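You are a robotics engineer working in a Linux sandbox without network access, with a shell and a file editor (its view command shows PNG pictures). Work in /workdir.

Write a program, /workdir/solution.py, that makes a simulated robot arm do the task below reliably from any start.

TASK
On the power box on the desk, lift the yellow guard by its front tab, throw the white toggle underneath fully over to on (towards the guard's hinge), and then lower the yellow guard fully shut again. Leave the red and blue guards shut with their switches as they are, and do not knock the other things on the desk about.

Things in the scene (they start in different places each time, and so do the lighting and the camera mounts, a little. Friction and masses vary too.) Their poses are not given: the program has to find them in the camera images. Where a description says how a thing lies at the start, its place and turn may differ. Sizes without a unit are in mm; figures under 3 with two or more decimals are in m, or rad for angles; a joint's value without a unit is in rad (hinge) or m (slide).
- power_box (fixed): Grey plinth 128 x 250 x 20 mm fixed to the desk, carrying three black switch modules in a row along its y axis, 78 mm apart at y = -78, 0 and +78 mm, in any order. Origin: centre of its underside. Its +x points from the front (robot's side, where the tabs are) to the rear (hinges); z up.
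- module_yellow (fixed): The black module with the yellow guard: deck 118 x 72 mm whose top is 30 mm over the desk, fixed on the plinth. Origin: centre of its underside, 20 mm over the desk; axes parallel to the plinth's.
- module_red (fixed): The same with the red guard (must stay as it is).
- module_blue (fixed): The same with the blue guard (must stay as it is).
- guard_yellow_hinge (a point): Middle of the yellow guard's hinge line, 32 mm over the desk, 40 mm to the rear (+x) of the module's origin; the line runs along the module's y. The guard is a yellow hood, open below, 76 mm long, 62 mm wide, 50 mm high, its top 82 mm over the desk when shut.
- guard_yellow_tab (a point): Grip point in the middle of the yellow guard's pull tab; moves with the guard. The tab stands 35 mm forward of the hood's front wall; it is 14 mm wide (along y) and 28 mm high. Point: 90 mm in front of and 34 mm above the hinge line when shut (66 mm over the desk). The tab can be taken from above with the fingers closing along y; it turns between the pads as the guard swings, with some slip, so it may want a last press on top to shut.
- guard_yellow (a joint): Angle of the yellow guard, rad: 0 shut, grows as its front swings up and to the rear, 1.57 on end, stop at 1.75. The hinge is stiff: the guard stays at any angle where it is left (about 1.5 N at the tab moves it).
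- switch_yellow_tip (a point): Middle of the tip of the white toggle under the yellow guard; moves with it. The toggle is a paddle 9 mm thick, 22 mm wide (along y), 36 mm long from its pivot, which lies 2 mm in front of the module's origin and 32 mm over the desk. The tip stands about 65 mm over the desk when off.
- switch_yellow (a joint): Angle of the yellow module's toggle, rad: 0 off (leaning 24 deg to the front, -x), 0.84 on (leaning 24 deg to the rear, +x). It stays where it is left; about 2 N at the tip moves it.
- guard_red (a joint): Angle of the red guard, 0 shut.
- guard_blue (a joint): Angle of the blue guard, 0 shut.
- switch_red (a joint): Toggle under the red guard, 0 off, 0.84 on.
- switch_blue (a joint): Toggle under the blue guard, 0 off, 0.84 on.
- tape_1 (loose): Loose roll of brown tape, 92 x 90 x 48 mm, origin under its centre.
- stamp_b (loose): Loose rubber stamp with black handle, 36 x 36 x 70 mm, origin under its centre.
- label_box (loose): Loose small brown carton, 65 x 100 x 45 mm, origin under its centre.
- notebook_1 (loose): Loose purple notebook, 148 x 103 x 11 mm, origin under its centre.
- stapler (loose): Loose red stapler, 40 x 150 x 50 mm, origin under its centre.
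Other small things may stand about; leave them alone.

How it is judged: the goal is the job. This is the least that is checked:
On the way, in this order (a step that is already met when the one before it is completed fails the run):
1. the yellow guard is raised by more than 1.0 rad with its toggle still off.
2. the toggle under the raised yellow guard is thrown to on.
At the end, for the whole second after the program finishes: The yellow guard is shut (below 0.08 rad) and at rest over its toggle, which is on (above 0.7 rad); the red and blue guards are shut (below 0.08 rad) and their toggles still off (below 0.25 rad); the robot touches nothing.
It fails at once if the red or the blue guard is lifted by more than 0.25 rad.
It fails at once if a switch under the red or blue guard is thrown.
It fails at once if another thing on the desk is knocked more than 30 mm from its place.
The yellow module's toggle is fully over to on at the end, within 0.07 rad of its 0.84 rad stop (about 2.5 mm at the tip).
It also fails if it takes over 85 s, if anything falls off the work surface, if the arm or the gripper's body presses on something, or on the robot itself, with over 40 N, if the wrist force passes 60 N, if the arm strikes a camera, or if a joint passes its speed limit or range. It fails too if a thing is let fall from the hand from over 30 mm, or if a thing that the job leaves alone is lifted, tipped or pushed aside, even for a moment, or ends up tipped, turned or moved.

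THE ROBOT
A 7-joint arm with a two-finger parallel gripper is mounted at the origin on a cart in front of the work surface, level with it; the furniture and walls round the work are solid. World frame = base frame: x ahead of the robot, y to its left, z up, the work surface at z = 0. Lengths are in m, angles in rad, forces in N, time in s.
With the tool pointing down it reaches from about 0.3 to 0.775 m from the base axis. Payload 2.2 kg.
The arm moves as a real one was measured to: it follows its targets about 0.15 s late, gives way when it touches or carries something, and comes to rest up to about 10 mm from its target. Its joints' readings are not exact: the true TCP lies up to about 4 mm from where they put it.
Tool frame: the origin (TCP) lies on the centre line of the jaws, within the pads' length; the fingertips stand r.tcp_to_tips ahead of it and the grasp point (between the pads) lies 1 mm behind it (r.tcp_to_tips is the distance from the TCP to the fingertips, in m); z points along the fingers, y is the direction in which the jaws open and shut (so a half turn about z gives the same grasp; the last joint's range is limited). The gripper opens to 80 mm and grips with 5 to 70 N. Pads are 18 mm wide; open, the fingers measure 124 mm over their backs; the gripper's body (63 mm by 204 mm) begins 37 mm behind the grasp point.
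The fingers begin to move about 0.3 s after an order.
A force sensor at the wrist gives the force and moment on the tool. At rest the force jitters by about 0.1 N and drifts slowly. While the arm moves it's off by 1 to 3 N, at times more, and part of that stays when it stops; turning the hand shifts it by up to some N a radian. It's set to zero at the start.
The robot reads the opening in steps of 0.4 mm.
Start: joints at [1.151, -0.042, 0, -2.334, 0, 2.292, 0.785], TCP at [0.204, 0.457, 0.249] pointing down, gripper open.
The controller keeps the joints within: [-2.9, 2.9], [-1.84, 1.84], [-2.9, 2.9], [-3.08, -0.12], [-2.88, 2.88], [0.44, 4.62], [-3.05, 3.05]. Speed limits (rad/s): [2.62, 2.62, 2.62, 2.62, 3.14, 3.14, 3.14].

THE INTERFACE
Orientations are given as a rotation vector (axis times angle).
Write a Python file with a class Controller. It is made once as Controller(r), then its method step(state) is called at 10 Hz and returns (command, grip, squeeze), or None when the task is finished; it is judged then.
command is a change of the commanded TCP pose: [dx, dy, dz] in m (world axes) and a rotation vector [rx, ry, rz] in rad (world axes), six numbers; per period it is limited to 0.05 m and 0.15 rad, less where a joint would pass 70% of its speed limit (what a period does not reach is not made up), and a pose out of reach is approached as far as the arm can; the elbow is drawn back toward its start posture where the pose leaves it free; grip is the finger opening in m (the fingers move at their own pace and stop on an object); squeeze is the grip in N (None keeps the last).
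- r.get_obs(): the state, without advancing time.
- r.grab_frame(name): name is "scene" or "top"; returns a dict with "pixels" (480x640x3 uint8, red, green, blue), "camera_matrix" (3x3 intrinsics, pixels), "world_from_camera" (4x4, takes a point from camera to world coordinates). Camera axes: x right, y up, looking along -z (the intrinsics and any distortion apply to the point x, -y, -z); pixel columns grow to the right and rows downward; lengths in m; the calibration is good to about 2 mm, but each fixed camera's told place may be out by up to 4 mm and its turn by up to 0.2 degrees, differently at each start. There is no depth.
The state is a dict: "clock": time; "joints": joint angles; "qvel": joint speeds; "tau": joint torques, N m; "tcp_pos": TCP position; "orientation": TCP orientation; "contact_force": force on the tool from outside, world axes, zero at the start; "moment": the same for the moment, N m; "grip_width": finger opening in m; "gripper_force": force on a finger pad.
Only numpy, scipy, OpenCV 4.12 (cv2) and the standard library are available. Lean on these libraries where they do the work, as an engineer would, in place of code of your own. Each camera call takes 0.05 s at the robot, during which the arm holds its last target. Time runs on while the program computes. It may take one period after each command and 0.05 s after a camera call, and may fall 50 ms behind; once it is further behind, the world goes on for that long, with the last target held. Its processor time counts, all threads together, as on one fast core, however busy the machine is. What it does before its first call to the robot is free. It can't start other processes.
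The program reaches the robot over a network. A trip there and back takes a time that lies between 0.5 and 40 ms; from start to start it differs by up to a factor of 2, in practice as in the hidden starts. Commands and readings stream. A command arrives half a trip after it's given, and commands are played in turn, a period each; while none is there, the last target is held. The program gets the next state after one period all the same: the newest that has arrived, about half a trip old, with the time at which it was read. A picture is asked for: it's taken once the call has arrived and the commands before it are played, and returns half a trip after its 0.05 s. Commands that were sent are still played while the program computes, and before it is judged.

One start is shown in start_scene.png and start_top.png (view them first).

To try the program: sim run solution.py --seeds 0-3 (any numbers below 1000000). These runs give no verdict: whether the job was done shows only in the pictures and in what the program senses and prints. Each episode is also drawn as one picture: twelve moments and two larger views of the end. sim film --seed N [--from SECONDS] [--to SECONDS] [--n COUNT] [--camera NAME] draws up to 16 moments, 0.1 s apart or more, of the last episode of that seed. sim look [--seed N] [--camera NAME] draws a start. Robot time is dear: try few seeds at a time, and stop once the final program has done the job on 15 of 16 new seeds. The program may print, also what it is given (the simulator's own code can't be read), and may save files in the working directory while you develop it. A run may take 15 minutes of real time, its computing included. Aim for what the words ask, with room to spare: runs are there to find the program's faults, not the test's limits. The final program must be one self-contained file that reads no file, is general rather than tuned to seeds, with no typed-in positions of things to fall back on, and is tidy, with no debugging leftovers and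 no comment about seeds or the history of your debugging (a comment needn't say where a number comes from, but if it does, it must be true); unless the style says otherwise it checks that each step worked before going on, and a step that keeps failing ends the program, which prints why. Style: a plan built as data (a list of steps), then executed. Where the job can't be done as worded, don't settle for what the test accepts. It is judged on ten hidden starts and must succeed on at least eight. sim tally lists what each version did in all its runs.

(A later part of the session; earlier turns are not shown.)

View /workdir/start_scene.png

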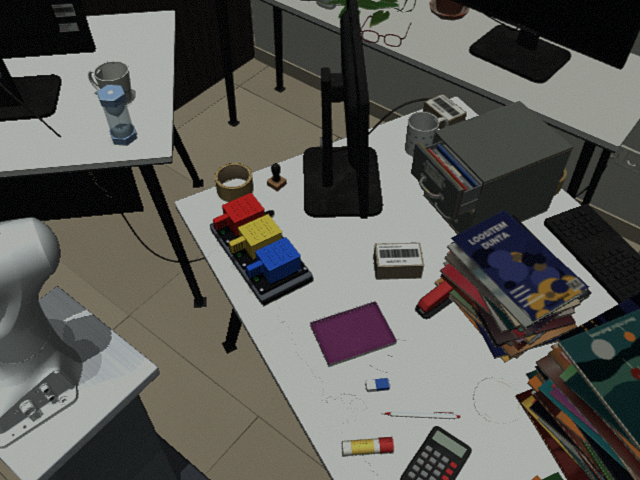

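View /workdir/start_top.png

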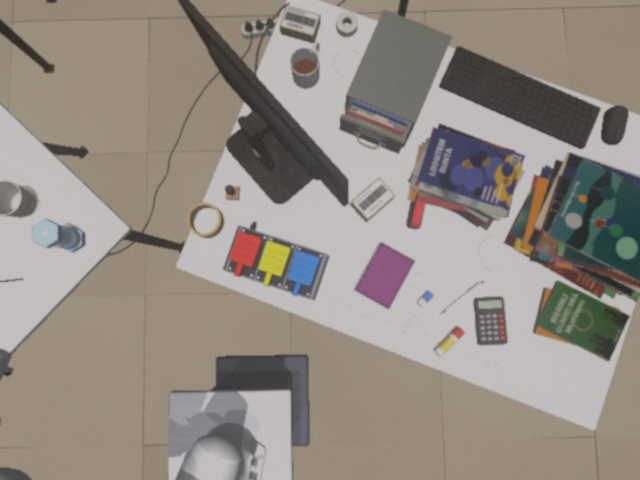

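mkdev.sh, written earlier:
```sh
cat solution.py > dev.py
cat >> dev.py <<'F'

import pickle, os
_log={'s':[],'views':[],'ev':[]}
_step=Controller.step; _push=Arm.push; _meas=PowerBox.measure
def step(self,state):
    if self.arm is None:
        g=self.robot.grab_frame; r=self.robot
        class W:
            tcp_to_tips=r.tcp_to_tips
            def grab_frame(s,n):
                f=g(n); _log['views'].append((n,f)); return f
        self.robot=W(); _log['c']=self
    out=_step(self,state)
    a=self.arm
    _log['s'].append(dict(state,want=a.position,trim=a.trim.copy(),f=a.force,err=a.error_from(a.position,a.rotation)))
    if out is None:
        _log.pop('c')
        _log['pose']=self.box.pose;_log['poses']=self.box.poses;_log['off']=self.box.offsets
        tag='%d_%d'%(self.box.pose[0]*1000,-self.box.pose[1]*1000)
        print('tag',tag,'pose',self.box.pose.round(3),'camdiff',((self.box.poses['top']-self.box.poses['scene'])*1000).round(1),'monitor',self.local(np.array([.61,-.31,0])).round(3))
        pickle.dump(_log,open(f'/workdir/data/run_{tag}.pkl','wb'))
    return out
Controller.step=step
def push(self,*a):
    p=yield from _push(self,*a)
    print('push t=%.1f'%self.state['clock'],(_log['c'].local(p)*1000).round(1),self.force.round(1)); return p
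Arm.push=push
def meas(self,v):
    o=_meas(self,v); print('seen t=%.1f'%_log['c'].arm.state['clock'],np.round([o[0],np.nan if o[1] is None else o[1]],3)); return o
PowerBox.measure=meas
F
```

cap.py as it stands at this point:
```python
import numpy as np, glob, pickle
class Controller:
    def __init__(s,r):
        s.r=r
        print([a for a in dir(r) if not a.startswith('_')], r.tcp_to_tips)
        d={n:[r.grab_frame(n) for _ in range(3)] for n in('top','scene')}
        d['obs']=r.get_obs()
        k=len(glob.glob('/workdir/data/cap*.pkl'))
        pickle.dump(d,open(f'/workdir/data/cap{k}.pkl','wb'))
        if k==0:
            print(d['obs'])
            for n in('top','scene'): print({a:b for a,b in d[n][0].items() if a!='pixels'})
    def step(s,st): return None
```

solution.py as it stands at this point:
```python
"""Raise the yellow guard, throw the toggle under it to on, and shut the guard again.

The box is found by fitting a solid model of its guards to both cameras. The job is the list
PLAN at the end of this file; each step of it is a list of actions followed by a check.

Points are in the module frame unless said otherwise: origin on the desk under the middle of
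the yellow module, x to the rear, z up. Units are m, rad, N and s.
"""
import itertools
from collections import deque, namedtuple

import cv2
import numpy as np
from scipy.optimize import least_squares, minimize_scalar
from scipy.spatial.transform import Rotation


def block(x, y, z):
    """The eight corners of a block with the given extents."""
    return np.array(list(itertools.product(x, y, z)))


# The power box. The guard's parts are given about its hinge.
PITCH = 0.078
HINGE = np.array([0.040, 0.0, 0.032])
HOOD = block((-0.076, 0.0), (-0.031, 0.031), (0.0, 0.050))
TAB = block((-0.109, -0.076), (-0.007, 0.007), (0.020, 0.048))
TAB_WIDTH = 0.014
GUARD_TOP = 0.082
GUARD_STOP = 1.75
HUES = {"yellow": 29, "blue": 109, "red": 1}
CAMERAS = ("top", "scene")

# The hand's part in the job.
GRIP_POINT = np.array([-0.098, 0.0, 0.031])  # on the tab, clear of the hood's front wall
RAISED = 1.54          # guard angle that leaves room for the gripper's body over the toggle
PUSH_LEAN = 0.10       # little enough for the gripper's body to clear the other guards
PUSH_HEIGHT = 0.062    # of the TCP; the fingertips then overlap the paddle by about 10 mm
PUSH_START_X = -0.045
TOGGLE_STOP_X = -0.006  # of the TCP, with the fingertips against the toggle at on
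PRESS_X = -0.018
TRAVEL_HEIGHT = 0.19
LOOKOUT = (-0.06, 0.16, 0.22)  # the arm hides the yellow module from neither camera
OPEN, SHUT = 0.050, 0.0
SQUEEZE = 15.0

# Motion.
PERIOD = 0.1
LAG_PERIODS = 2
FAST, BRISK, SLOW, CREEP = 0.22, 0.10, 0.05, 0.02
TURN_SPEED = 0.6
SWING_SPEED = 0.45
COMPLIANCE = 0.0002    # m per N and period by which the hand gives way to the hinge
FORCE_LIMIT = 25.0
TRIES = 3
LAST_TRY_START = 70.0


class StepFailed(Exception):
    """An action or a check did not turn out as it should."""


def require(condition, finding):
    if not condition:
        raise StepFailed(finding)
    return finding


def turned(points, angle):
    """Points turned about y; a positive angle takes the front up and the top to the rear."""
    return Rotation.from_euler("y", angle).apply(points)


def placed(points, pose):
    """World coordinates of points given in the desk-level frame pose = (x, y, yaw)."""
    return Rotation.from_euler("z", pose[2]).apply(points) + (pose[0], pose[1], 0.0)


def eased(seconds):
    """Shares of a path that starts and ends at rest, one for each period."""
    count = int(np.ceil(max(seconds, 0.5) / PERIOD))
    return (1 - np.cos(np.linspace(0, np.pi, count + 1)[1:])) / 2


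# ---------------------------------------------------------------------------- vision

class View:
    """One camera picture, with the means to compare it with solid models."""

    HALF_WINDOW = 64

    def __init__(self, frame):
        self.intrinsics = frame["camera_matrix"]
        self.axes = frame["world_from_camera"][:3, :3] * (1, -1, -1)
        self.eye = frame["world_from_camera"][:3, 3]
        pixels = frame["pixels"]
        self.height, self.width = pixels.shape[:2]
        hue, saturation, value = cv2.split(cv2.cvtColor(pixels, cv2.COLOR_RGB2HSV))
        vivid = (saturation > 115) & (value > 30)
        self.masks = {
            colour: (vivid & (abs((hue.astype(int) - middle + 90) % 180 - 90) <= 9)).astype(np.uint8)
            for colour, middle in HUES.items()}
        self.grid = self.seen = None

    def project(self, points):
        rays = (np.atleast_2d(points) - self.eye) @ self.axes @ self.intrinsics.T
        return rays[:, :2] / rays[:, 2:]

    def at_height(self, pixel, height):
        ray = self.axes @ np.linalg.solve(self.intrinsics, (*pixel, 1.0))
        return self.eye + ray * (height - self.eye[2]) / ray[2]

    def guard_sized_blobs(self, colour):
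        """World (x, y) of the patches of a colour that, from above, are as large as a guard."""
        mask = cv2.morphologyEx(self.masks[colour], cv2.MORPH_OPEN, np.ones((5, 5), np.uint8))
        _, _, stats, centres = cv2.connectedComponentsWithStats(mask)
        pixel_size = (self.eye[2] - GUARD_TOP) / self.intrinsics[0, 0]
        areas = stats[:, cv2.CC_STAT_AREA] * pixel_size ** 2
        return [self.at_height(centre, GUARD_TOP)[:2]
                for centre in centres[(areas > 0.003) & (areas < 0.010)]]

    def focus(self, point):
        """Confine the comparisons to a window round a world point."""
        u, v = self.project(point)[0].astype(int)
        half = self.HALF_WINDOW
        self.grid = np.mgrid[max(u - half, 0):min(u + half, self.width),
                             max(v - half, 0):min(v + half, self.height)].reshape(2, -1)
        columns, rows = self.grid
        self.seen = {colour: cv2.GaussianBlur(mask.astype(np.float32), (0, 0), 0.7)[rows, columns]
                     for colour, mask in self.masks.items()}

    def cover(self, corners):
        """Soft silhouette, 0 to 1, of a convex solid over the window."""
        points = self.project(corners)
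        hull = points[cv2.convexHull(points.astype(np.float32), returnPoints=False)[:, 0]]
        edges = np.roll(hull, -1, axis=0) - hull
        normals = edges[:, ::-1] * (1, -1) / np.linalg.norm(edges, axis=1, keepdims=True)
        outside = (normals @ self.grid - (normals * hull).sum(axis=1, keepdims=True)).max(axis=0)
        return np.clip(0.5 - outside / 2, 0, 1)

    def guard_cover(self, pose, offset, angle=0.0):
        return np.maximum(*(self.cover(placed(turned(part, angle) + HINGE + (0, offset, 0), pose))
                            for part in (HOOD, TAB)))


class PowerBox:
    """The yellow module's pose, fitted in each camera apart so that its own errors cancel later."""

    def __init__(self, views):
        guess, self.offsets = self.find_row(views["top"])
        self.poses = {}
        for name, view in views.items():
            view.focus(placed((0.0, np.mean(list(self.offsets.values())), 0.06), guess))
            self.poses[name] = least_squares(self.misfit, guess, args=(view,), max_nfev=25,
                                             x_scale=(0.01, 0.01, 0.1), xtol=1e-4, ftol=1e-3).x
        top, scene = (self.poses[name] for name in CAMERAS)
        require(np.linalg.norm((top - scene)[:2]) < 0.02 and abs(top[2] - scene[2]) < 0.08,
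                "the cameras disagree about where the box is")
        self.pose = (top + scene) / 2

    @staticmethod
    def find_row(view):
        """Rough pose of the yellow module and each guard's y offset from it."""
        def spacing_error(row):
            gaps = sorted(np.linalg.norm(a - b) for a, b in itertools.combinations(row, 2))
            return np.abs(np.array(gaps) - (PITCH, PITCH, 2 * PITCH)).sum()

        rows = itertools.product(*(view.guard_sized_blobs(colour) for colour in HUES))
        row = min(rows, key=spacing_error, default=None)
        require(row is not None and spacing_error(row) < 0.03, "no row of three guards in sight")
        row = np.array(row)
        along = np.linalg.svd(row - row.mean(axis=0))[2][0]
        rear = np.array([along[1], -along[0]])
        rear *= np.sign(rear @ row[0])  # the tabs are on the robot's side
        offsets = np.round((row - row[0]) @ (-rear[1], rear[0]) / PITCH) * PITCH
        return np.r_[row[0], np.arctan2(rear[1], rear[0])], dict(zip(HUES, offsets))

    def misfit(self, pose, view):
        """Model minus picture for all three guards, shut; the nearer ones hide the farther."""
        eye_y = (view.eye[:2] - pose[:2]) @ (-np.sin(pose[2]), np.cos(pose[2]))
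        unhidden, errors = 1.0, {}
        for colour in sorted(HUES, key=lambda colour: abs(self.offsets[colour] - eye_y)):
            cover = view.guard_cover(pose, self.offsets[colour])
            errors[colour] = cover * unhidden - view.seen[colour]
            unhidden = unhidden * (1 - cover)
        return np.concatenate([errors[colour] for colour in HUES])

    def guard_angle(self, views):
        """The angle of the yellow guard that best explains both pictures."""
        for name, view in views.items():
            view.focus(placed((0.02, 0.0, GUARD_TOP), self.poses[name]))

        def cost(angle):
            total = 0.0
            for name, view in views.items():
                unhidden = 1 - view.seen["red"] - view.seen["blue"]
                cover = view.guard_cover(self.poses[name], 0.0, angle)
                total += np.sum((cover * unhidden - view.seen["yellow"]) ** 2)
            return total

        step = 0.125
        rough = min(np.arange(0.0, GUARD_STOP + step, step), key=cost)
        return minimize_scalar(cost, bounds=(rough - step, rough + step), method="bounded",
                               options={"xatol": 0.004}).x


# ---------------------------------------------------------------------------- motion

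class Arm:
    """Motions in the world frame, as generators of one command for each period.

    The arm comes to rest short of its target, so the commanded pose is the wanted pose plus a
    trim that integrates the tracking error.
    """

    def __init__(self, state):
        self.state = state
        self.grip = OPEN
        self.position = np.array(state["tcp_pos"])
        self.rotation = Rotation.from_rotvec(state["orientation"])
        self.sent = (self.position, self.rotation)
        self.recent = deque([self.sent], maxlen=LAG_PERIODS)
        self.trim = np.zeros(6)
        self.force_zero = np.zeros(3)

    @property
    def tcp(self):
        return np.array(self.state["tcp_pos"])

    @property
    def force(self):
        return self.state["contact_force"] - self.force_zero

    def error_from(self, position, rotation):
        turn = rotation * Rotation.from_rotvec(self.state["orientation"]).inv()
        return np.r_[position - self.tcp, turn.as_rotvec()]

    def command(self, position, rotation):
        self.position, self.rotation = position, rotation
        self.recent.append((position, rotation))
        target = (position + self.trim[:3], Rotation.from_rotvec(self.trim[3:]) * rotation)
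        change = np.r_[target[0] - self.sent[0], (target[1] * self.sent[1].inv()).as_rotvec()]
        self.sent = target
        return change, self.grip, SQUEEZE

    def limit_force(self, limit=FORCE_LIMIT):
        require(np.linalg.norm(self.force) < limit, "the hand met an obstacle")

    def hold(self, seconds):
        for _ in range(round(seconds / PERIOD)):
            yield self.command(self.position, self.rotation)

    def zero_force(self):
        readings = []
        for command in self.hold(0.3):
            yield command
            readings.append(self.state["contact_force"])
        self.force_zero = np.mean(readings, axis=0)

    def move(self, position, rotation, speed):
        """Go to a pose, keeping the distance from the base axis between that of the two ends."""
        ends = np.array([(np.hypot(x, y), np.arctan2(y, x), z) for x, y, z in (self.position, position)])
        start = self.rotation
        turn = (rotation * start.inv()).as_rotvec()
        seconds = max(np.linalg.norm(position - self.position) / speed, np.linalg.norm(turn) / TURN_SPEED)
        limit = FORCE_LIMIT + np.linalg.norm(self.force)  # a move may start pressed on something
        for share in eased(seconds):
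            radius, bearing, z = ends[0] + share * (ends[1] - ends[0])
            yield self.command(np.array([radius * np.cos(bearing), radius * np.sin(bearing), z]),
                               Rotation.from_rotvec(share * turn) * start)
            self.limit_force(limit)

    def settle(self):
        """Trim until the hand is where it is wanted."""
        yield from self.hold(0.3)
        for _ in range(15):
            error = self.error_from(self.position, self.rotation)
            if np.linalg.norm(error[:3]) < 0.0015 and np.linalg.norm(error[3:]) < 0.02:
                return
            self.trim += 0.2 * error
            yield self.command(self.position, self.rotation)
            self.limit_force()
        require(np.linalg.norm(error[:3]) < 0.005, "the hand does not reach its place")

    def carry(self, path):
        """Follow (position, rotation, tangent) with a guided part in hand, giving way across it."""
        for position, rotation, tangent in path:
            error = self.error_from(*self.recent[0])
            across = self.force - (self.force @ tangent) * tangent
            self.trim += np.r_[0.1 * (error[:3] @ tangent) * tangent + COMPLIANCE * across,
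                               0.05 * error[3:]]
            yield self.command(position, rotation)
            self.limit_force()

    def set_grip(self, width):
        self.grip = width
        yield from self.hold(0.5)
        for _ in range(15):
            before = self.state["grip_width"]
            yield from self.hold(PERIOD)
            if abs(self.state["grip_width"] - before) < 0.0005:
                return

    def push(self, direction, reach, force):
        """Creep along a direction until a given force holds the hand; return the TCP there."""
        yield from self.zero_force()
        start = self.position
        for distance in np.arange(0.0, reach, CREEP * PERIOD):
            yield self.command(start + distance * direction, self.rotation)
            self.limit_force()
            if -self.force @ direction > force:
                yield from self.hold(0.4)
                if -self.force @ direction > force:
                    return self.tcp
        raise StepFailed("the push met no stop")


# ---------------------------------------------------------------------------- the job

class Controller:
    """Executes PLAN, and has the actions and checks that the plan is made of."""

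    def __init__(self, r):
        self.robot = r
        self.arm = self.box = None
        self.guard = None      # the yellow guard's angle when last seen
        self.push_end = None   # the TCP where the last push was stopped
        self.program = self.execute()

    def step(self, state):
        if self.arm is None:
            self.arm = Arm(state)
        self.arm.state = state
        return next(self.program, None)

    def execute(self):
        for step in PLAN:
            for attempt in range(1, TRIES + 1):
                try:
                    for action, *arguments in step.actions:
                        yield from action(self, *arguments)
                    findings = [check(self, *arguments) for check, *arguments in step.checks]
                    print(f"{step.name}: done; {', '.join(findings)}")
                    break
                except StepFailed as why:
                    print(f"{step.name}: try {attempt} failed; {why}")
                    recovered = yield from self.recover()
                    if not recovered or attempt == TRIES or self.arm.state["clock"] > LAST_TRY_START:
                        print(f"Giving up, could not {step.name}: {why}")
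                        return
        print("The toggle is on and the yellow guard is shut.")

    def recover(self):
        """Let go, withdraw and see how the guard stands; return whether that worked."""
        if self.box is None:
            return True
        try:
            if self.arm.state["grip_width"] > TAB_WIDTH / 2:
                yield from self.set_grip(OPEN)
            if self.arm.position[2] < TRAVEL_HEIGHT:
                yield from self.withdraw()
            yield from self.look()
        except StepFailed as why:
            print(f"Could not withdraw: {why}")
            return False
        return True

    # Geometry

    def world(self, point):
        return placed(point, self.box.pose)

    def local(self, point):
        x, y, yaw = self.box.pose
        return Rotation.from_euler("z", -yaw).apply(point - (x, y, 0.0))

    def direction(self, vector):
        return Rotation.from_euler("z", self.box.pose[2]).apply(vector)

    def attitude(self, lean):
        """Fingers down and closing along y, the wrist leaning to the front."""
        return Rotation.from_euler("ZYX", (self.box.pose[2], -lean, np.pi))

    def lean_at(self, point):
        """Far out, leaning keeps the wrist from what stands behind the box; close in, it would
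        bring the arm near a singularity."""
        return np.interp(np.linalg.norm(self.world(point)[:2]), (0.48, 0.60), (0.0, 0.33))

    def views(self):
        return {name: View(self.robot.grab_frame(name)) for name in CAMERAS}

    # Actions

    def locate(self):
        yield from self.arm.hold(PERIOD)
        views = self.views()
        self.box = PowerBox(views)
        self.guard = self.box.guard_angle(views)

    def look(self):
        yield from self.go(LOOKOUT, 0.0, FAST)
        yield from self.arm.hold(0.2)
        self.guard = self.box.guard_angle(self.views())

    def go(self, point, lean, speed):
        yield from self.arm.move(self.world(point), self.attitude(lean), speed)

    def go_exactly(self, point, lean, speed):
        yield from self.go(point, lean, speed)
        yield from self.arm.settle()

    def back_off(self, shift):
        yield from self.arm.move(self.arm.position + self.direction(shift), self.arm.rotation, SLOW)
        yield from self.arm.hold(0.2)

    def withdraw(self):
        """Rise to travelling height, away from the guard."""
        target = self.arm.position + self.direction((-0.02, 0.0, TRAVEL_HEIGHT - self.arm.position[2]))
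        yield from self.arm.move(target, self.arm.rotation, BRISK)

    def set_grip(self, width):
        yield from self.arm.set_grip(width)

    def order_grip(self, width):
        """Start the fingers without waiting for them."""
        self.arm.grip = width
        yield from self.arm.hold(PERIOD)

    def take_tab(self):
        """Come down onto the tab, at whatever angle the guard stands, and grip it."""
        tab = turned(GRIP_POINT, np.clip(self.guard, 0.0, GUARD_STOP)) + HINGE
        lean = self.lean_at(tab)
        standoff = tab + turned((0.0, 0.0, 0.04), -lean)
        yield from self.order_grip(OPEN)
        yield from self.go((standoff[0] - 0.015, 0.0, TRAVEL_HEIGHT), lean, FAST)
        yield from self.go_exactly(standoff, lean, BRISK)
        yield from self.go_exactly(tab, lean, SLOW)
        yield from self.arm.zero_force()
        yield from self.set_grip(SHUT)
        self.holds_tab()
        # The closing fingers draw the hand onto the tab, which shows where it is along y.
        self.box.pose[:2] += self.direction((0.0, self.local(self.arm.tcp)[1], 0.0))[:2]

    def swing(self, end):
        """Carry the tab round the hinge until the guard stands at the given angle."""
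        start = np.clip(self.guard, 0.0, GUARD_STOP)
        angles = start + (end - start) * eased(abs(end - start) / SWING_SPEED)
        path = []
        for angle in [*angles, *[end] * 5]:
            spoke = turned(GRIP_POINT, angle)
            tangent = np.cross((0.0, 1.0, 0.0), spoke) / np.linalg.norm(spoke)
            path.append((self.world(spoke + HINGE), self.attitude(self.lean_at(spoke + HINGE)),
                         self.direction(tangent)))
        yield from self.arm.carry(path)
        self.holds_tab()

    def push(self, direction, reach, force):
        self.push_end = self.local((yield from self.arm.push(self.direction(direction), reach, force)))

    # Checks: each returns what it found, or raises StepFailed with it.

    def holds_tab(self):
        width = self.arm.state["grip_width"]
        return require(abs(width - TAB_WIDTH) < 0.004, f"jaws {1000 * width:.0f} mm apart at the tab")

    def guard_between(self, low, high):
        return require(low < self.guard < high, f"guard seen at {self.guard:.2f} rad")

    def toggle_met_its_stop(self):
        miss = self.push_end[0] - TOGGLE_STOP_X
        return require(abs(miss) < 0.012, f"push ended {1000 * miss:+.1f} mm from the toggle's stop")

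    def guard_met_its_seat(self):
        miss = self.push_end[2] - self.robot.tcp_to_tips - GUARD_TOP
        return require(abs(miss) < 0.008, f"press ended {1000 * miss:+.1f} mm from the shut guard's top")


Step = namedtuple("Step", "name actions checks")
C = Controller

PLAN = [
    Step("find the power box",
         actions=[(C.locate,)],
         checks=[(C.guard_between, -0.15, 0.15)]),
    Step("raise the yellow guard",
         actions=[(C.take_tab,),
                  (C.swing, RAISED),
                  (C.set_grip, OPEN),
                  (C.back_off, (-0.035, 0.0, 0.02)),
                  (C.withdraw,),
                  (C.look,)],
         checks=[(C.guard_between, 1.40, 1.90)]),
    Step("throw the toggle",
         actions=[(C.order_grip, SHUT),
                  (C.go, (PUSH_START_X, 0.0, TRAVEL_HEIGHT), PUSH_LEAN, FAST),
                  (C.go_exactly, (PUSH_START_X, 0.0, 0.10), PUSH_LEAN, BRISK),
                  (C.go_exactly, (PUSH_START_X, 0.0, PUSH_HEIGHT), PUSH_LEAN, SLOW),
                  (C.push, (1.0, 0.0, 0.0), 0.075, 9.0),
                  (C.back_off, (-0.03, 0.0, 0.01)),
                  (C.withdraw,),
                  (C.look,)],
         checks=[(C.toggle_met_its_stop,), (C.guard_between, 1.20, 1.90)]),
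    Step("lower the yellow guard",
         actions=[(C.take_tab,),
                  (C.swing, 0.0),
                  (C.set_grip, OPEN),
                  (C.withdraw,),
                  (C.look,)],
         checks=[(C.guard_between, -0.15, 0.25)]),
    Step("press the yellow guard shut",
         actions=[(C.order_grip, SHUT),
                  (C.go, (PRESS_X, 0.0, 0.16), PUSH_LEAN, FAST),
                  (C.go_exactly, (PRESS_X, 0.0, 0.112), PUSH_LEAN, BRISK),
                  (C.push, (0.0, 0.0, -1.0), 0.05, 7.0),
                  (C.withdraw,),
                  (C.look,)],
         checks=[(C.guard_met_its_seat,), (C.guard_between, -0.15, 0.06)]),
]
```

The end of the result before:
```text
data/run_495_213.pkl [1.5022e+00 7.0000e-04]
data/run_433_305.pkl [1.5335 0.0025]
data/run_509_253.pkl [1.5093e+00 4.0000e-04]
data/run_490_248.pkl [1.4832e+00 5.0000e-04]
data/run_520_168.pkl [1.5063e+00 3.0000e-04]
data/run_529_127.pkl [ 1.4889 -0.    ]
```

```bash
cd /workdir; sed -i 's/HOOD = block((-0.076, 0.0),/HOOD = block((-0.074, 0.002),/; s/TAB = block((-0.109, -0.076)/TAB = block((-0.107, -0.074)/; s/\[-0.098, 0.0, 0.031\]/[-0.096, 0.0, 0.031]/; s/^TOGGLE_STOP_X = -0.006 /TOGGLE_STOP_X = -0.005 /; s/\[:2\]) < 0.02 and/[:2]) < 0.035 and/; s/a list of actions followed by a check\./a list of actions followed by checks./' solution.py; sed -n 1,60p solution.py; sim run solution.py --seeds 100-107
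```

```text
"""Raise the yellow guard, throw the toggle under it to on, and shut the guard again.

The box is found by fitting a solid model of its guards to both cameras. The job is the list
PLAN at the end of this file; each step of it is a list of actions followed by checks.

Points are in the module frame unless said otherwise: origin on the desk under the middle of
the yellow module, x to the rear, z up. Units are m, rad, N and s.
"""
import itertools
from collections import deque, namedtuple

import cv2
import numpy as np
from scipy.optimize import least_squares, minimize_scalar
from scipy.spatial.transform import Rotation


def block(x, y, z):
    """The eight corners of a block with the given extents."""
    return np.array(list(itertools.product(x, y, z)))


# The power box. The guard's parts are given about its hinge.
PITCH = 0.078
HINGE = np.array([0.040, 0.0, 0.032])
HOOD = block((-0.074, 0.002), (-0.031, 0.031), (0.0, 0.050))
TAB = block((-0.107, -0.074), (-0.007, 0.007), (0.020, 0.048))
TAB_WIDTH = 0.014
GUARD_TOP = 0.082
GUARD_STOP = 1.75
HUES = {"yellow": 29, "blue": 109, "red": 1}
CAMERAS = ("top", "scene")

# The hand's part in the job.
GRIP_POINT = np.array([-0.096, 0.0, 0.031])  # on the tab, clear of the hood's front wall
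RAISED = 1.54          # guard angle that leaves room for the gripper's body over the toggle
PUSH_LEAN = 0.10       # little enough for the gripper's body to clear the other guards
PUSH_HEIGHT = 0.062    # of the TCP; the fingertips then overlap the paddle by about 10 mm
PUSH_START_X = -0.045
TOGGLE_STOP_X = -0.005  # of the TCP, with the fingertips against the toggle at on
PRESS_X = -0.018
TRAVEL_HEIGHT = 0.19
LOOKOUT = (-0.06, 0.16, 0.22)  # the arm hides the yellow module from neither camera
OPEN, SHUT = 0.050, 0.0
SQUEEZE = 15.0

# Motion.
PERIOD = 0.1
LAG_PERIODS = 2
FAST, BRISK, SLOW, CREEP = 0.22, 0.10, 0.05, 0.02
TURN_SPEED = 0.6
SWING_SPEED = 0.45
COMPLIANCE = 0.0002    # m per N and period by which the hand gives way to the hinge
FORCE_LIMIT = 25.0
TRIES = 3
LAST_TRY_START = 70.0


class StepFailed(Exception):
    """An action or a check did not turn out as it should."""
seed 100: ran (49.73 s, 0.14 s of it while the program computed)
  peaks (forces smoothed over 0.04 s; joint_speed as a share of its limit): {'wrist_N': 13.46, 'joint_speed': 0.27}
  printed:
    find the power box: done; guard seen at -0.01 rad
    raise the yellow guard: done; guard seen at 1.52 rad
    throw the toggle: done; push ended -2.5 mm from the toggle's stop, guard seen at 1.52 rad
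    lower the yellow guard: done; guard seen at 0.03 rad
    press the yellow guard shut: done; press ended +1.6 mm from the shut guard's top, guard seen at -0.01 rad
    The toggle is on and the yellow guard is shut.
seed 101: ran (49.65 s, 0.12 s of it while the program computed)
  peaks (forces smoothed over 0.04 s; joint_speed as a share of its limit): {'wrist_N': 13.81, 'joint_speed': 0.27}
  printed:
    find the power box: done; guard seen at 0.00 rad
    raise the yellow guard: done; guard seen at 1.48 rad
    throw the toggle: done; push ended +0.5 mm from the toggle's stop, guard seen at 1.48 rad
    lower the yellow guard: done; guard seen at 0.05 rad
    press the yellow guard shut: done; press ended +1.6 mm from the shut guard's top, guard seen at 0.00 rad
    The toggle is on and the yellow guard is shut.
seed 102: ran (50.85 s, 0.12 s of it while the program computed)
  peaks (forces smoothed over 0.04 s; joint_speed as a share of its limit): {'wrist_N': 12.96, 'joint_speed': 0.29}
  printed:
    find the power box: done; guard seen at 0.01 rad
    raise the yellow guard: done; guard seen at 1.50 rad
    throw the toggle: done; push ended -1.3 mm from the toggle's stop, guard seen at 1.50 rad
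    lower the yellow guard: done; guard seen at 0.04 rad
    press the yellow guard shut: done; press ended +1.7 mm from the shut guard's top, guard seen at 0.00 rad
    The toggle is on and the yellow guard is shut.
seed 103: ran (51.14 s, 0.16 s of it while the program computed)
  peaks (forces smoothed over 0.04 s; joint_speed as a share of its limit): {'wrist_N': 13.92, 'joint_speed': 0.28}
  printed:
    find the power box: done; guard seen at -0.00 rad
    raise the yellow guard: done; guard seen at 1.49 rad
    throw the toggle: done; push ended +0.4 mm from the toggle's stop, guard seen at 1.49 rad
    lower the yellow guard: done; guard seen at 0.05 rad
    press the yellow guard shut: done; press ended +1.7 mm from the shut guard's top, guard seen at -0.00 rad
    The toggle is on and the yellow guard is shut.
seed 104: ran (50.85 s, 0.12 s of it while the program computed)
  peaks (forces smoothed over 0.04 s; joint_speed as a share of its limit): {'wrist_N': 13.43, 'joint_speed': 0.23}
  printed:
    find the power box: done; guard seen at 0.02 rad
    raise the yellow guard: done; guard seen at 1.46 rad
    throw the toggle: done; push ended +1.9 mm from the toggle's stop, guard seen at 1.46 rad
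    lower the yellow guard: done; guard seen at 0.06 rad
    press the yellow guard shut: done; press ended +1.5 mm from the shut guard's top, guard seen at 0.02 rad
    The toggle is on and the yellow guard is shut.
seed 105: ran (50.91 s, 0.16 s of it while the program computed)
  peaks (forces smoothed over 0.04 s; joint_speed as a share of its limit): {'wrist_N': 13.15, 'joint_speed': 0.26}
  printed:
    find the power box: done; guard seen at -0.02 rad
    raise the yellow guard: done; guard seen at 1.50 rad
    throw the toggle: done; push ended +0.6 mm from the toggle's stop, guard seen at 1.50 rad
    lower the yellow guard: done; guard seen at 0.01 rad
    press the yellow guard shut: done; press ended +1.6 mm from the shut guard's top, guard seen at -0.02 rad
    The toggle is on and the yellow guard is shut.
seed 106: ran (50.89 s, 0.13 s of it while the program computed)
  peaks (forces smoothed over 0.04 s; joint_speed as a share of its limit): {'wrist_N': 12.54, 'joint_speed': 0.27}
  printed:
    find the power box: done; guard seen at 0.01 rad
    raise the yellow guard: done; guard seen at 1.49 rad
    throw the toggle: done; push ended -0.6 mm from the toggle's stop, guard seen at 1.49 rad
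    lower the yellow guard: done; guard seen at 0.04 rad
    press the yellow guard shut: done; press ended +1.7 mm from the shut guard's top, guard seen at 0.01 rad
    The toggle is on and the yellow guard is shut.
seed 107: ran (49.73 s, 0.06 s of it while the program computed)
  peaks (forces smoothed over 0.04 s; joint_speed as a share of its limit): {'wrist_N': 12.83, 'joint_speed': 0.27}
  printed:
    find the power box: done; guard seen at 0.01 rad
    raise the yellow guard: done; guard seen at 1.50 rad
    throw the toggle: done; push ended -2.9 mm from the toggle's stop, guard seen at 1.50 rad
    lower the yellow guard: done; guard seen at 0.04 rad
    press the yellow guard shut: done; press ended +1.7 mm from the shut guard's top, guard seen at 0.01 rad
    The toggle is on and the yellow guard is shut.
seed 100 drawn, picture: /workdir/pics/film_22_100.png
seed 101 drawn, picture: /workdir/pics/film_22_101.png
seed 102 drawn, picture: /workdir/pics/film_22_102.png
seed 103 drawn, picture: /workdir/pics/film_22_103.png
seed 104 drawn, picture: /workdir/pics/film_22_104.png
seed 105 drawn, picture: /workdir/pics/film_22_105.png
seed 106 drawn, picture: /workdir/pics/film_22_106.png
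seed 107 drawn, picture: /workdir/pics/film_22_107.png
8 run
```

```bash
cd /workdir; sim run solution.py --seeds 108-115 | grep -v "find the\|drawn"; ls pics | grep film; sim tally
```

```text
seed 108: ran (50.85 s, 0.17 s of it while the program computed)
  peaks (forces smoothed over 0.04 s; joint_speed as a share of its limit): {'wrist_N': 12.27, 'joint_speed': 0.29}
  printed:
    raise the yellow guard: done; guard seen at 1.50 rad
    throw the toggle: done; push ended -0.5 mm from the toggle's stop, guard seen at 1.50 rad
    lower the yellow guard: done; guard seen at 0.03 rad
    press the yellow guard shut: done; press ended +1.7 mm from the shut guard's top, guard seen at 0.00 rad
    The toggle is on and the yellow guard is shut.
seed 109: ran (50.73 s, 0.17 s of it while the program computed)
  peaks (forces smoothed over 0.04 s; joint_speed as a share of its limit): {'wrist_N': 14.3, 'joint_speed': 0.3}
  printed:
    raise the yellow guard: done; guard seen at 1.49 rad
    throw the toggle: done; push ended +0.3 mm from the toggle's stop, guard seen at 1.49 rad
    lower the yellow guard: done; guard seen at 0.04 rad
    press the yellow guard shut: done; press ended +1.6 mm from the shut guard's top, guard seen at -0.00 rad
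    The toggle is on and the yellow guard is shut.
seed 110: ran (50.99 s, 0.25 s of it while the program computed)
  peaks (forces smoothed over 0.04 s; joint_speed as a share of its limit): {'wrist_N': 14.91, 'joint_speed': 0.26}
  printed:
    raise the yellow guard: done; guard seen at 1.47 rad
    throw the toggle: done; push ended +2.7 mm from the toggle's stop, guard seen at 1.47 rad
    lower the yellow guard: done; guard seen at 0.06 rad
    press the yellow guard shut: done; press ended +1.4 mm from the shut guard's top, guard seen at 0.01 rad
    The toggle is on and the yellow guard is shut.
seed 111: ran (51.13 s, 0.18 s of it while the program computed)
  peaks (forces smoothed over 0.04 s; joint_speed as a share of its limit): {'wrist_N': 12.36, 'joint_speed': 0.3}
  printed:
    raise the yellow guard: done; guard seen at 1.54 rad
    throw the toggle: done; push ended -1.4 mm from the toggle's stop, guard seen at 1.54 rad
    lower the yellow guard: done; guard seen at 0.02 rad
    press the yellow guard shut: done; press ended +1.9 mm from the shut guard's top, guard seen at 0.00 rad
    The toggle is on and the yellow guard is shut.
seed 112: ran (50.46 s, 0.12 s of it while the program computed)
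  peaks (forces smoothed over 0.04 s; joint_speed as a share of its limit): {'wrist_N': 12.57, 'joint_speed': 0.3}
  printed:
    raise the yellow guard: done; guard seen at 1.52 rad
    throw the toggle: done; push ended -0.5 mm from the toggle's stop, guard seen at 1.52 rad
    lower the yellow guard: done; guard seen at 0.02 rad
    press the yellow guard shut: done; press ended +1.8 mm from the shut guard's top, guard seen at -0.01 rad
    The toggle is on and the yellow guard is shut.
seed 113: ran (50.75 s, 0.17 s of it while the program computed)
  peaks (forces smoothed over 0.04 s; joint_speed as a share of its limit): {'wrist_N': 12.53, 'joint_speed': 0.27}
  printed:
    raise the yellow guard: done; guard seen at 1.52 rad
    throw the toggle: done; push ended -0.4 mm from the toggle's stop, guard seen at 1.52 rad
    lower the yellow guard: done; guard seen at 0.01 rad
    press the yellow guard shut: done; press ended +1.7 mm from the shut guard's top, guard seen at -0.01 rad
    The toggle is on and the yellow guard is shut.
seed 114: ran (50.43 s, 0.21 s of it while the program computed)
  peaks (forces smoothed over 0.04 s; joint_speed as a share of its limit): {'wrist_N': 14.87, 'joint_speed': 0.26}
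  printed:
    raise the yellow guard: done; guard seen at 1.48 rad
    throw the toggle: done; push ended +3.9 mm from the toggle's stop, guard seen at 1.48 rad
    lower the yellow guard: done; guard seen at 0.05 rad
    press the yellow guard shut: done; press ended +1.5 mm from the shut guard's top, guard seen at -0.00 rad
    The toggle is on and the yellow guard is shut.
seed 115: ran (49.53 s, 0.13 s of it while the program computed)
  peaks (forces smoothed over 0.04 s; joint_speed as a share of its limit): {'wrist_N': 15.62, 'joint_speed': 0.26}
  printed:
    raise the yellow guard: done; guard seen at 1.48 rad
    throw the toggle: done; push ended -2.0 mm from the toggle's stop, guard seen at 1.48 rad
    lower the yellow guard: done; guard seen at 0.04 rad
    press the yellow guard shut: done; press ended +1.5 mm from the shut guard's top, guard seen at -0.01 rad
    The toggle is on and the yellow guard is shut.
8 run
film_10_1.png
film_10_21.png
film_10_30.png
film_11_40.png
film_14_16.png
film_14_2.png
film_14_3.png
film_22_100.png
film_22_101.png
film_22_102.png
film_22_103.png
film_22_104.png
film_22_105.png
film_22_106.png
film_22_107.png
film_30_108.png
film_30_109.png
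film_30_110.png
film_30_111.png
film_30_112.png
film_30_113.png
film_30_114.png
film_30_115.png
film_7_1.png
version 1, cap.py: 6 runs, on seeds 0-5; peak wrist force 0 N, highest fall 0 mm, largest shift of a thing to be left alone 0 mm
version 2, dev.py: 1 runs, on seeds 1; peak wrist force 16 N, highest fall 0 mm, largest shift of a thing to be left alone 0 mm
version 3, dev.py: 3 runs, on seeds 1,21,30; peak wrist force 14 N, highest fall 0 mm, largest shift of a thing to be left alone 0 mm
version 4, fault.py: 1 runs, on seeds 40; peak wrist force 12 N, highest fall 0 mm, largest shift of a thing to be left alone 0 mm
version 5, dev.py: 3 runs, on seeds 2-3,16; peak wrist force 14 N, highest fall 0 mm, largest shift of a thing to be left alone 0 mm
version 6, solution.py as it stands: 16 runs, on seeds 100-115; peak wrist force 16 N, highest fall 0 mm, largest shift of a thing to be left alone 0 mm
```

```bash
cd /workdir; for s in $(seq 100 115); do sim film --seed $s --from 28 --to 28.1 --n 1 --camera scene; done > parts.txt; python3 - <<'E'
import cv2,numpy as np,glob
def crop(im,half,out):
    h=cv2.cvtColor(im,cv2.COLOR_BGR2HSV);m=((h[...,0]>21)&(h[...,0]<36)&(h[...,1]>130)&(h[...,2]>70)).astype(np.uint8)
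    _,l,s,c=cv2.connectedComponentsWithStats(m);x,y=c[1+np.argmax(s[1:,4])]
    return x,y
E=[];T=[]
for s,l in zip(range(100,116),open('parts.txt')):
    im=cv2.imread(glob.glob(f'pics/film_*_{s}.png')[0])[675:,600:];E.append(cv2.resize(im[130:340,140:420],(420,315),interpolation=cv2.INTER_CUBIC))
    im=cv2.imread(l.split()[-1]);x,y=crop(im,0,0);k=im.shape[0]/480
    T.append(cv2.resize(cv2.getRectSubPix(im,(int(100*k),int(75*k)),(x-18*k,y+14*k)),(420,315),interpolation=cv2.INTER_CUBIC))
print(im.shape)
for n,A in(('ends',E),('tog',T)): cv2.imwrite(n+'.png',np.vstack([np.hstack(A[i:i+4]) for i in range(0,16,4)]))
E
```

View /workdir/ends.png

View /workdir/tog.png

```text
(450, 1200, 3)
```

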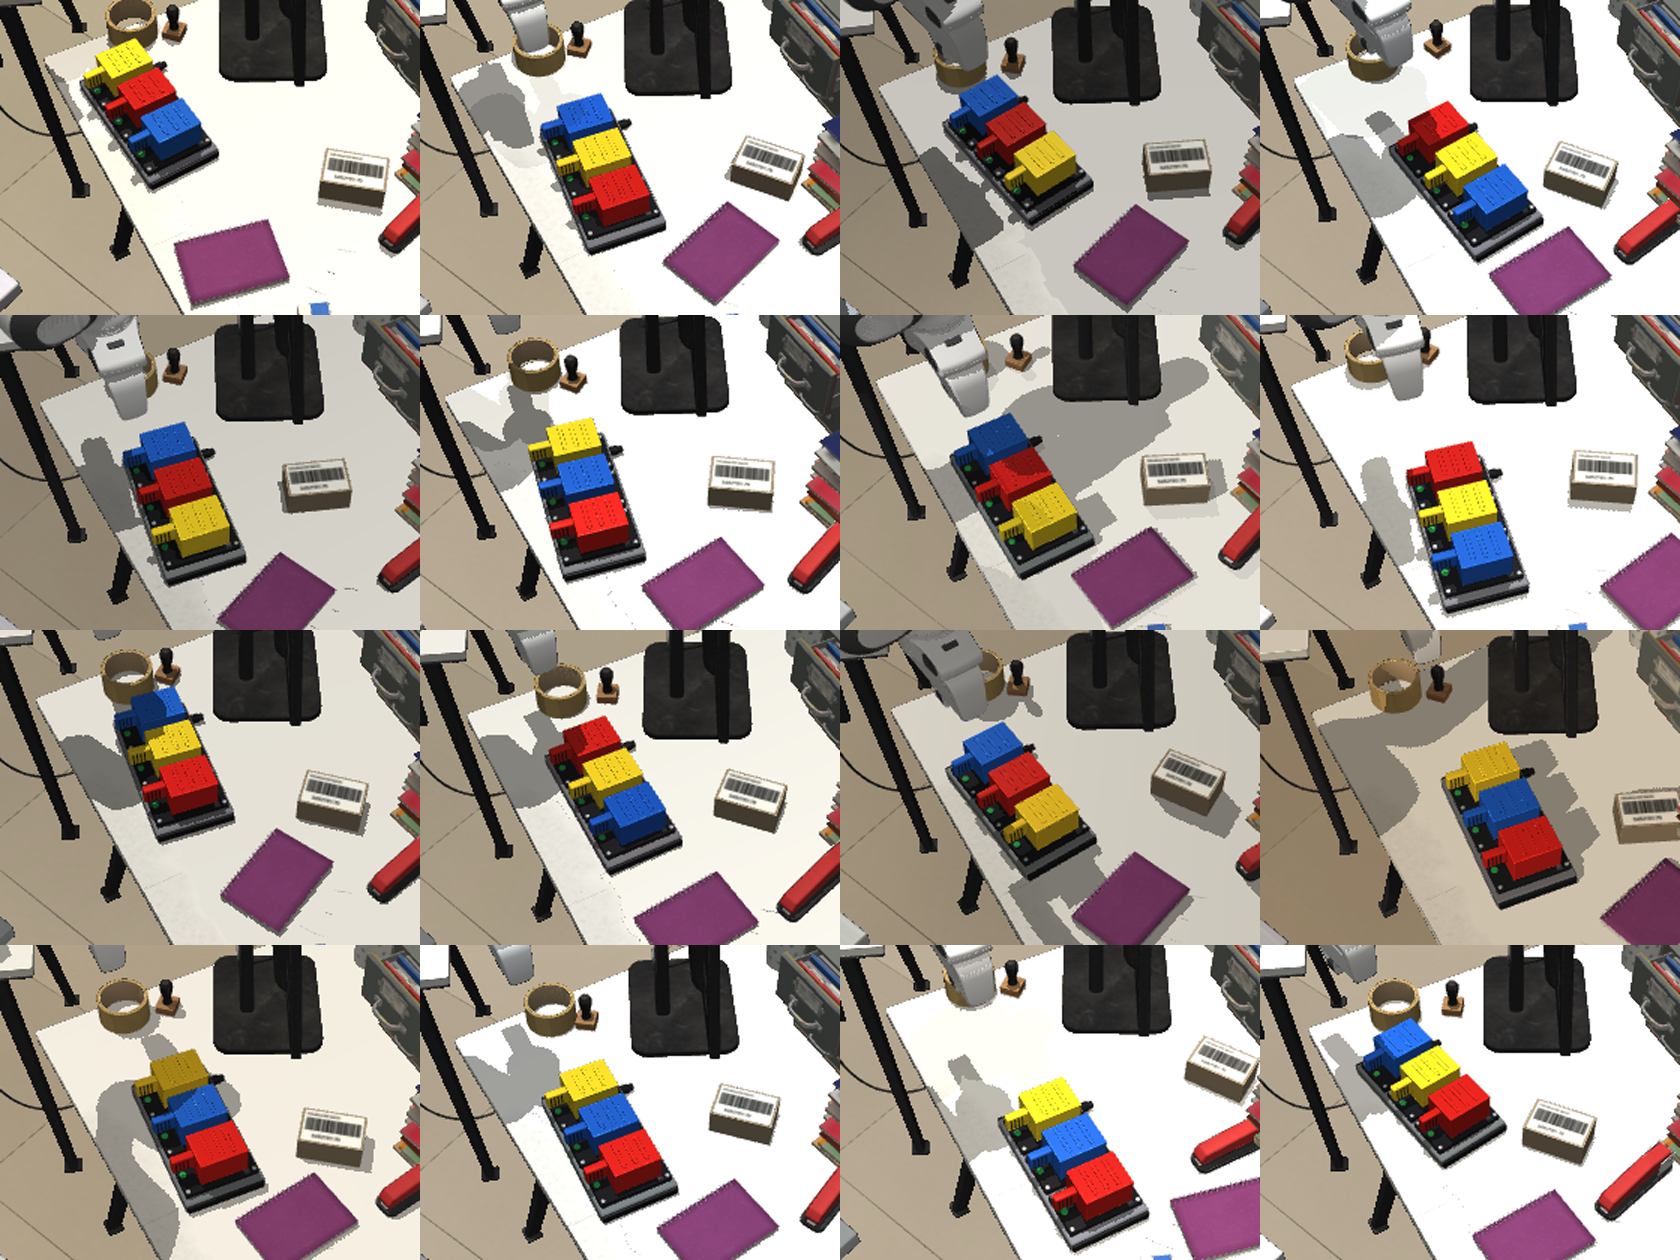

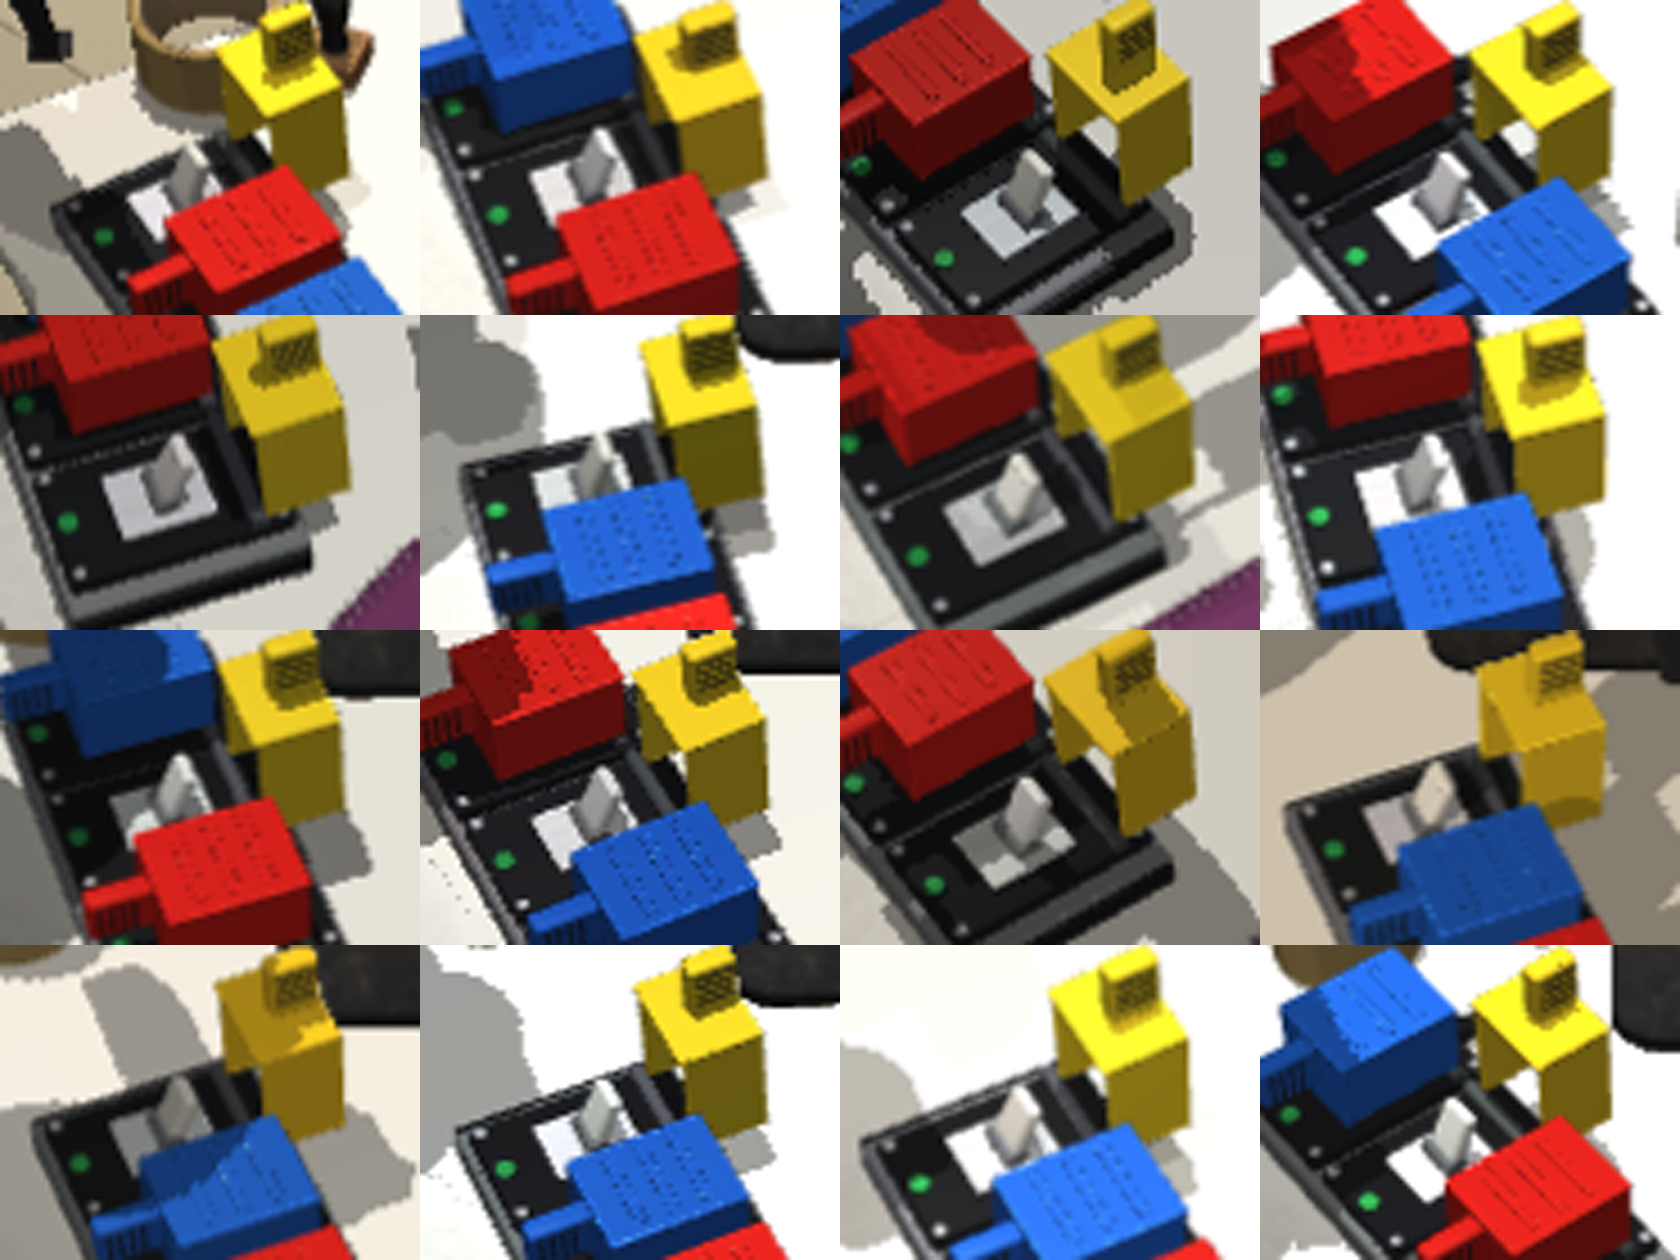

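```bash
cd /workdir; for s in 110 111 112; do for c in top scene; do sim look --seed $s --camera $c; done; done > l2.txt; python3 - <<'E'
import cv2,numpy as np
for l in list(open('l2.txt'))+list(open('looks.txt')):
    h=cv2.cvtColor(cv2.imread(l.split()[1]),cv2.COLOR_BGR2HSV)
    m=((h[...,0]>14)&(h[...,0]<42)&(h[...,1]>115)&(h[...,2]>30)).astype(np.uint8);m[:,400:]=0;m[:160]=0
    m=cv2.erode(m,np.ones((5,5),np.uint8));_,L,s,c=cv2.connectedComponentsWithStats(m);p=h[L==1+np.argmax(s[1:,4])]
    print(l.split()[1][-11:],'hue',np.percentile(p[:,0],(5,50,95)),'sat',np.percentile(p[:,1],(5,50)))
E
```

```text
look_37.png hue [25. 26. 26.] sat [227. 240.]
look_38.png hue [21. 23. 23.] sat [167. 172.]
look_39.png hue [26. 26. 26.] sat [226. 239.]
look_40.png hue [22. 22. 24.] sat [172. 177.]
look_41.png hue [27. 27. 27.] sat [217. 229.]
look_42.png hue [21. 23. 25.] sat [149. 161.]
look_13.png hue [28. 28. 29.] sat [162. 167.]
look_14.png hue [27. 27. 27.] sat [239. 255.]
look_15.png hue [29. 29. 30.] sat [185. 192.]
look_16.png hue [26. 26. 27.] sat [159. 165.]
look_17.png hue [25. 25. 26.] sat [196. 205.]
look_18.png hue [29. 29. 30.] sat [131. 137.]
look_19.png hue [29. 30. 30.] sat [190. 197.]
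look_20.png hue [27. 28. 28.] sat [170. 175.]
look_21.png hue [26.   26.   26.95] sat [201. 210.]
look_22.png hue [26. 26. 26.] sat [171. 178.]
look_23.png hue [26. 26. 27.] sat [222. 233.]
look_24.png hue [27. 27. 28.] sat [167. 173.]
look_25.png hue [29. 30. 30.] sat [172. 180.]
look_26.png hue [26. 26. 26.] sat [230. 247.]
look_27.png hue [29. 29. 30.] sat [165. 184.]
look_28.png hue [24. 25. 25.] sat [178. 183.]
look_29.png hue [29. 30. 30.] sat [150. 157.]
look_30.png hue [29. 29. 29.] sat [217. 228.]
look_31.png hue [27. 27. 28.] sat [186. 193.]
look_32.png hue [27. 28. 28.] sat [209. 218.]
look_33.png hue [26. 26. 26.] sat [197. 203.]
look_34.png hue [30. 30. 31.] sat [154. 162.]
look_35.png hue [29. 30. 30.] sat [177.2 184. ]
look_36.png hue [29. 29. 30.] sat [208. 217.]
```

```bash
cd /workdir; sim run cap.py --seeds 15,26,111 >/dev/null; cat > stress.py <<'E'
import sys,importlib,pickle,numpy as np,cv2
S=importlib.import_module(sys.argv[1])
def alter(px,dh,ks):
    h=cv2.cvtColor(px,cv2.COLOR_RGB2HSV).astype(float);h[...,0]=(h[...,0]+dh)%180;h[...,1]*=ks
    return cv2.cvtColor(h.astype(np.uint8),cv2.COLOR_HSV2RGB)
for k in range(9):
    d=pickle.load(open(f'data/cap{k}.pkl','rb'));row=[];ref=None
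    for dh,ks in((0,1),(-2,1),(-4,1),(4,1),(0,.9),(0,.8),(0,.7)):
        try:
            v={n:S.View(dict(d[n][0],pixels=alter(d[n][0]['pixels'],dh,ks))) for n in S.CAMERAS};b=S.PowerBox(v)
            if ref is None: ref=b.pose;row.append(str((ref*1000).round(1))+' sat scene/top '+str([int(np.median(cv2.cvtColor(d[n][0]['pixels'],cv2.COLOR_RGB2HSV)[...,1][tuple(v[n].grid[::-1])][v[n].seen['yellow']>.9])) for n in('scene','top')]))
            row.append('%.1f/%.2f'%(np.linalg.norm((b.pose-ref)[:2])*1000,b.guard_angle(v)))
        except S.StepFailed: row.append('FAIL')
    print(k,*row)
E
OMP_NUM_THREADS=1 python3 stress.py solution; sed 's/saturation > 115/saturation > 90/; s/"yellow": 29/"yellow": 28/; s/- 90) <= 9)/- 90) <= 10)/' solution.py > wide.py; OMP_NUM_THREADS=1 python3 stress.py wide
```

```text
0 [ 494.8 -209.1 -317.2] sat scene/top [172, 228] 0.0/0.01 0.1/0.01 0.3/0.02 0.1/0.01 0.0/0.01 0.1/0.01 0.4/0.00
1 [ 518.7 -167.8 -325.7] sat scene/top [174, 175] 0.0/-0.00 0.1/0.00 0.1/-0.01 0.1/-0.00 0.1/-0.00 0.2/-0.01 FAIL
2 [ 493.6 -134.4 -600.3] sat scene/top [155, 212] 0.0/-0.01 0.1/-0.01 0.2/-0.01 0.2/-0.01 0.0/-0.01 0.5/-0.02 1.4/-0.12
3 [ 528.8 -122.7 -214. ] sat scene/top [172, 223] 0.0/-0.00 0.1/-0.00 0.3/-0.00 0.1/-0.01 0.1/-0.01 0.2/-0.01 0.6/-0.01
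4 [ 431.5 -287.4 -691.5] sat scene/top [151, 202] 0.0/0.01 0.0/0.02 0.2/0.02 0.0/0.01 0.0/0.02 0.4/0.01 0.8/-0.05
5 [ 441.9 -331.  -696.7] sat scene/top [160, 165] 0.0/0.00 0.0/0.00 0.2/0.01 0.0/0.01 0.1/0.00 0.2/-0.00 FAIL
6 [ 532.1 -219.1 -509.2] sat scene/top [178, 237] 0.0/0.00 0.1/0.00 0.2/-0.07 0.0/0.00 0.1/0.00 0.1/-0.00 0.0/-0.01
7 [ 511.8 -116.1 -461.5] sat scene/top [161, 137] 0.0/-0.01 0.1/-0.01 0.2/-0.01 0.1/-0.01 0.1/-0.02 FAIL FAIL
8 [ 469.3 -249.7 -673.7] sat scene/top [164, 157] 0.0/-0.01 0.0/-0.01 0.1/-0.01 0.1/-0.02 0.0/-0.02 FAIL FAIL
0 [ 495.  -209.  -316.2] sat scene/top [172, 226] 0.0/0.01 0.0/0.01 0.1/0.01 0.2/0.01 0.1/0.01 0.2/0.01 0.2/0.01
1 [ 518.8 -167.7 -326.2] sat scene/top [174, 175] 0.0/0.00 0.1/0.00 0.1/0.00 0.0/0.00 0.0/0.00 0.1/-0.00 0.3/-0.00
2 [ 493.4 -134.2 -598.7] sat scene/top [155, 212] 0.0/-0.00 0.0/-0.00 0.2/-0.00 0.1/-0.00 0.0/-0.01 0.3/-0.01 0.3/-0.01
3 [ 528.9 -122.6 -213.5] sat scene/top [171, 223] 0.0/-0.00 0.0/-0.00 0.0/-0.00 0.1/-0.00 0.1/-0.00 0.2/-0.00 0.3/-0.01
4 [ 431.4 -287.4 -691.1] sat scene/top [151, 201] 0.0/0.01 0.0/0.01 0.1/0.02 0.0/0.01 0.1/0.01 0.1/0.01 0.1/0.01
5 [ 441.9 -331.1 -697.1] sat scene/top [160, 165] 0.0/0.01 0.1/0.01 0.1/0.01 0.1/0.01 0.0/0.00 0.0/0.00 0.1/0.00
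6 [ 532.1 -219.1 -508.4] sat scene/top [178, 236] 0.0/0.01 0.0/0.01 0.1/0.01 0.0/0.01 0.0/0.01 0.0/0.00 0.1/0.00
7 [ 511.8 -116.1 -459.7] sat scene/top [161, 137] 0.0/-0.01 0.0/-0.01 0.2/-0.01 0.1/-0.01 0.1/-0.01 0.1/-0.01 FAIL
8 [ 469.2 -249.6 -672.6] sat scene/top [164, 157] 0.0/-0.01 0.0/-0.01 0.0/-0.01 0.0/-0.01 0.1/-0.01 0.2/-0.01 0.2/-0.02
```

```bash
cd /workdir; sim tally | tail -2; mkdir -p scratch; mv cap.py crops.py vis.py fit.py kin.py iksim.py map.py dist.py dev.py fault.py mkdev.sh show.py ov.py oh.py t0.py stress.py wide.py *.txt boxes.npy data c_*.png m_*.png mon.png res.png v.png ov.png ends.png tog.png scratch/; rm -rf __pycache__; ls
```

```text
version 5, dev.py: 3 runs, on seeds 2-3,16; peak wrist force 14 N, highest fall 0 mm, largest shift of a thing to be left alone 0 mm
version 6, solution.py as it stands: 16 runs, on seeds 100-115; peak wrist force 16 N, highest fall 0 mm, largest shift of a thing to be left alone 0 mm
pics
scratch
solution.py
start_scene.png
start_top.png
```

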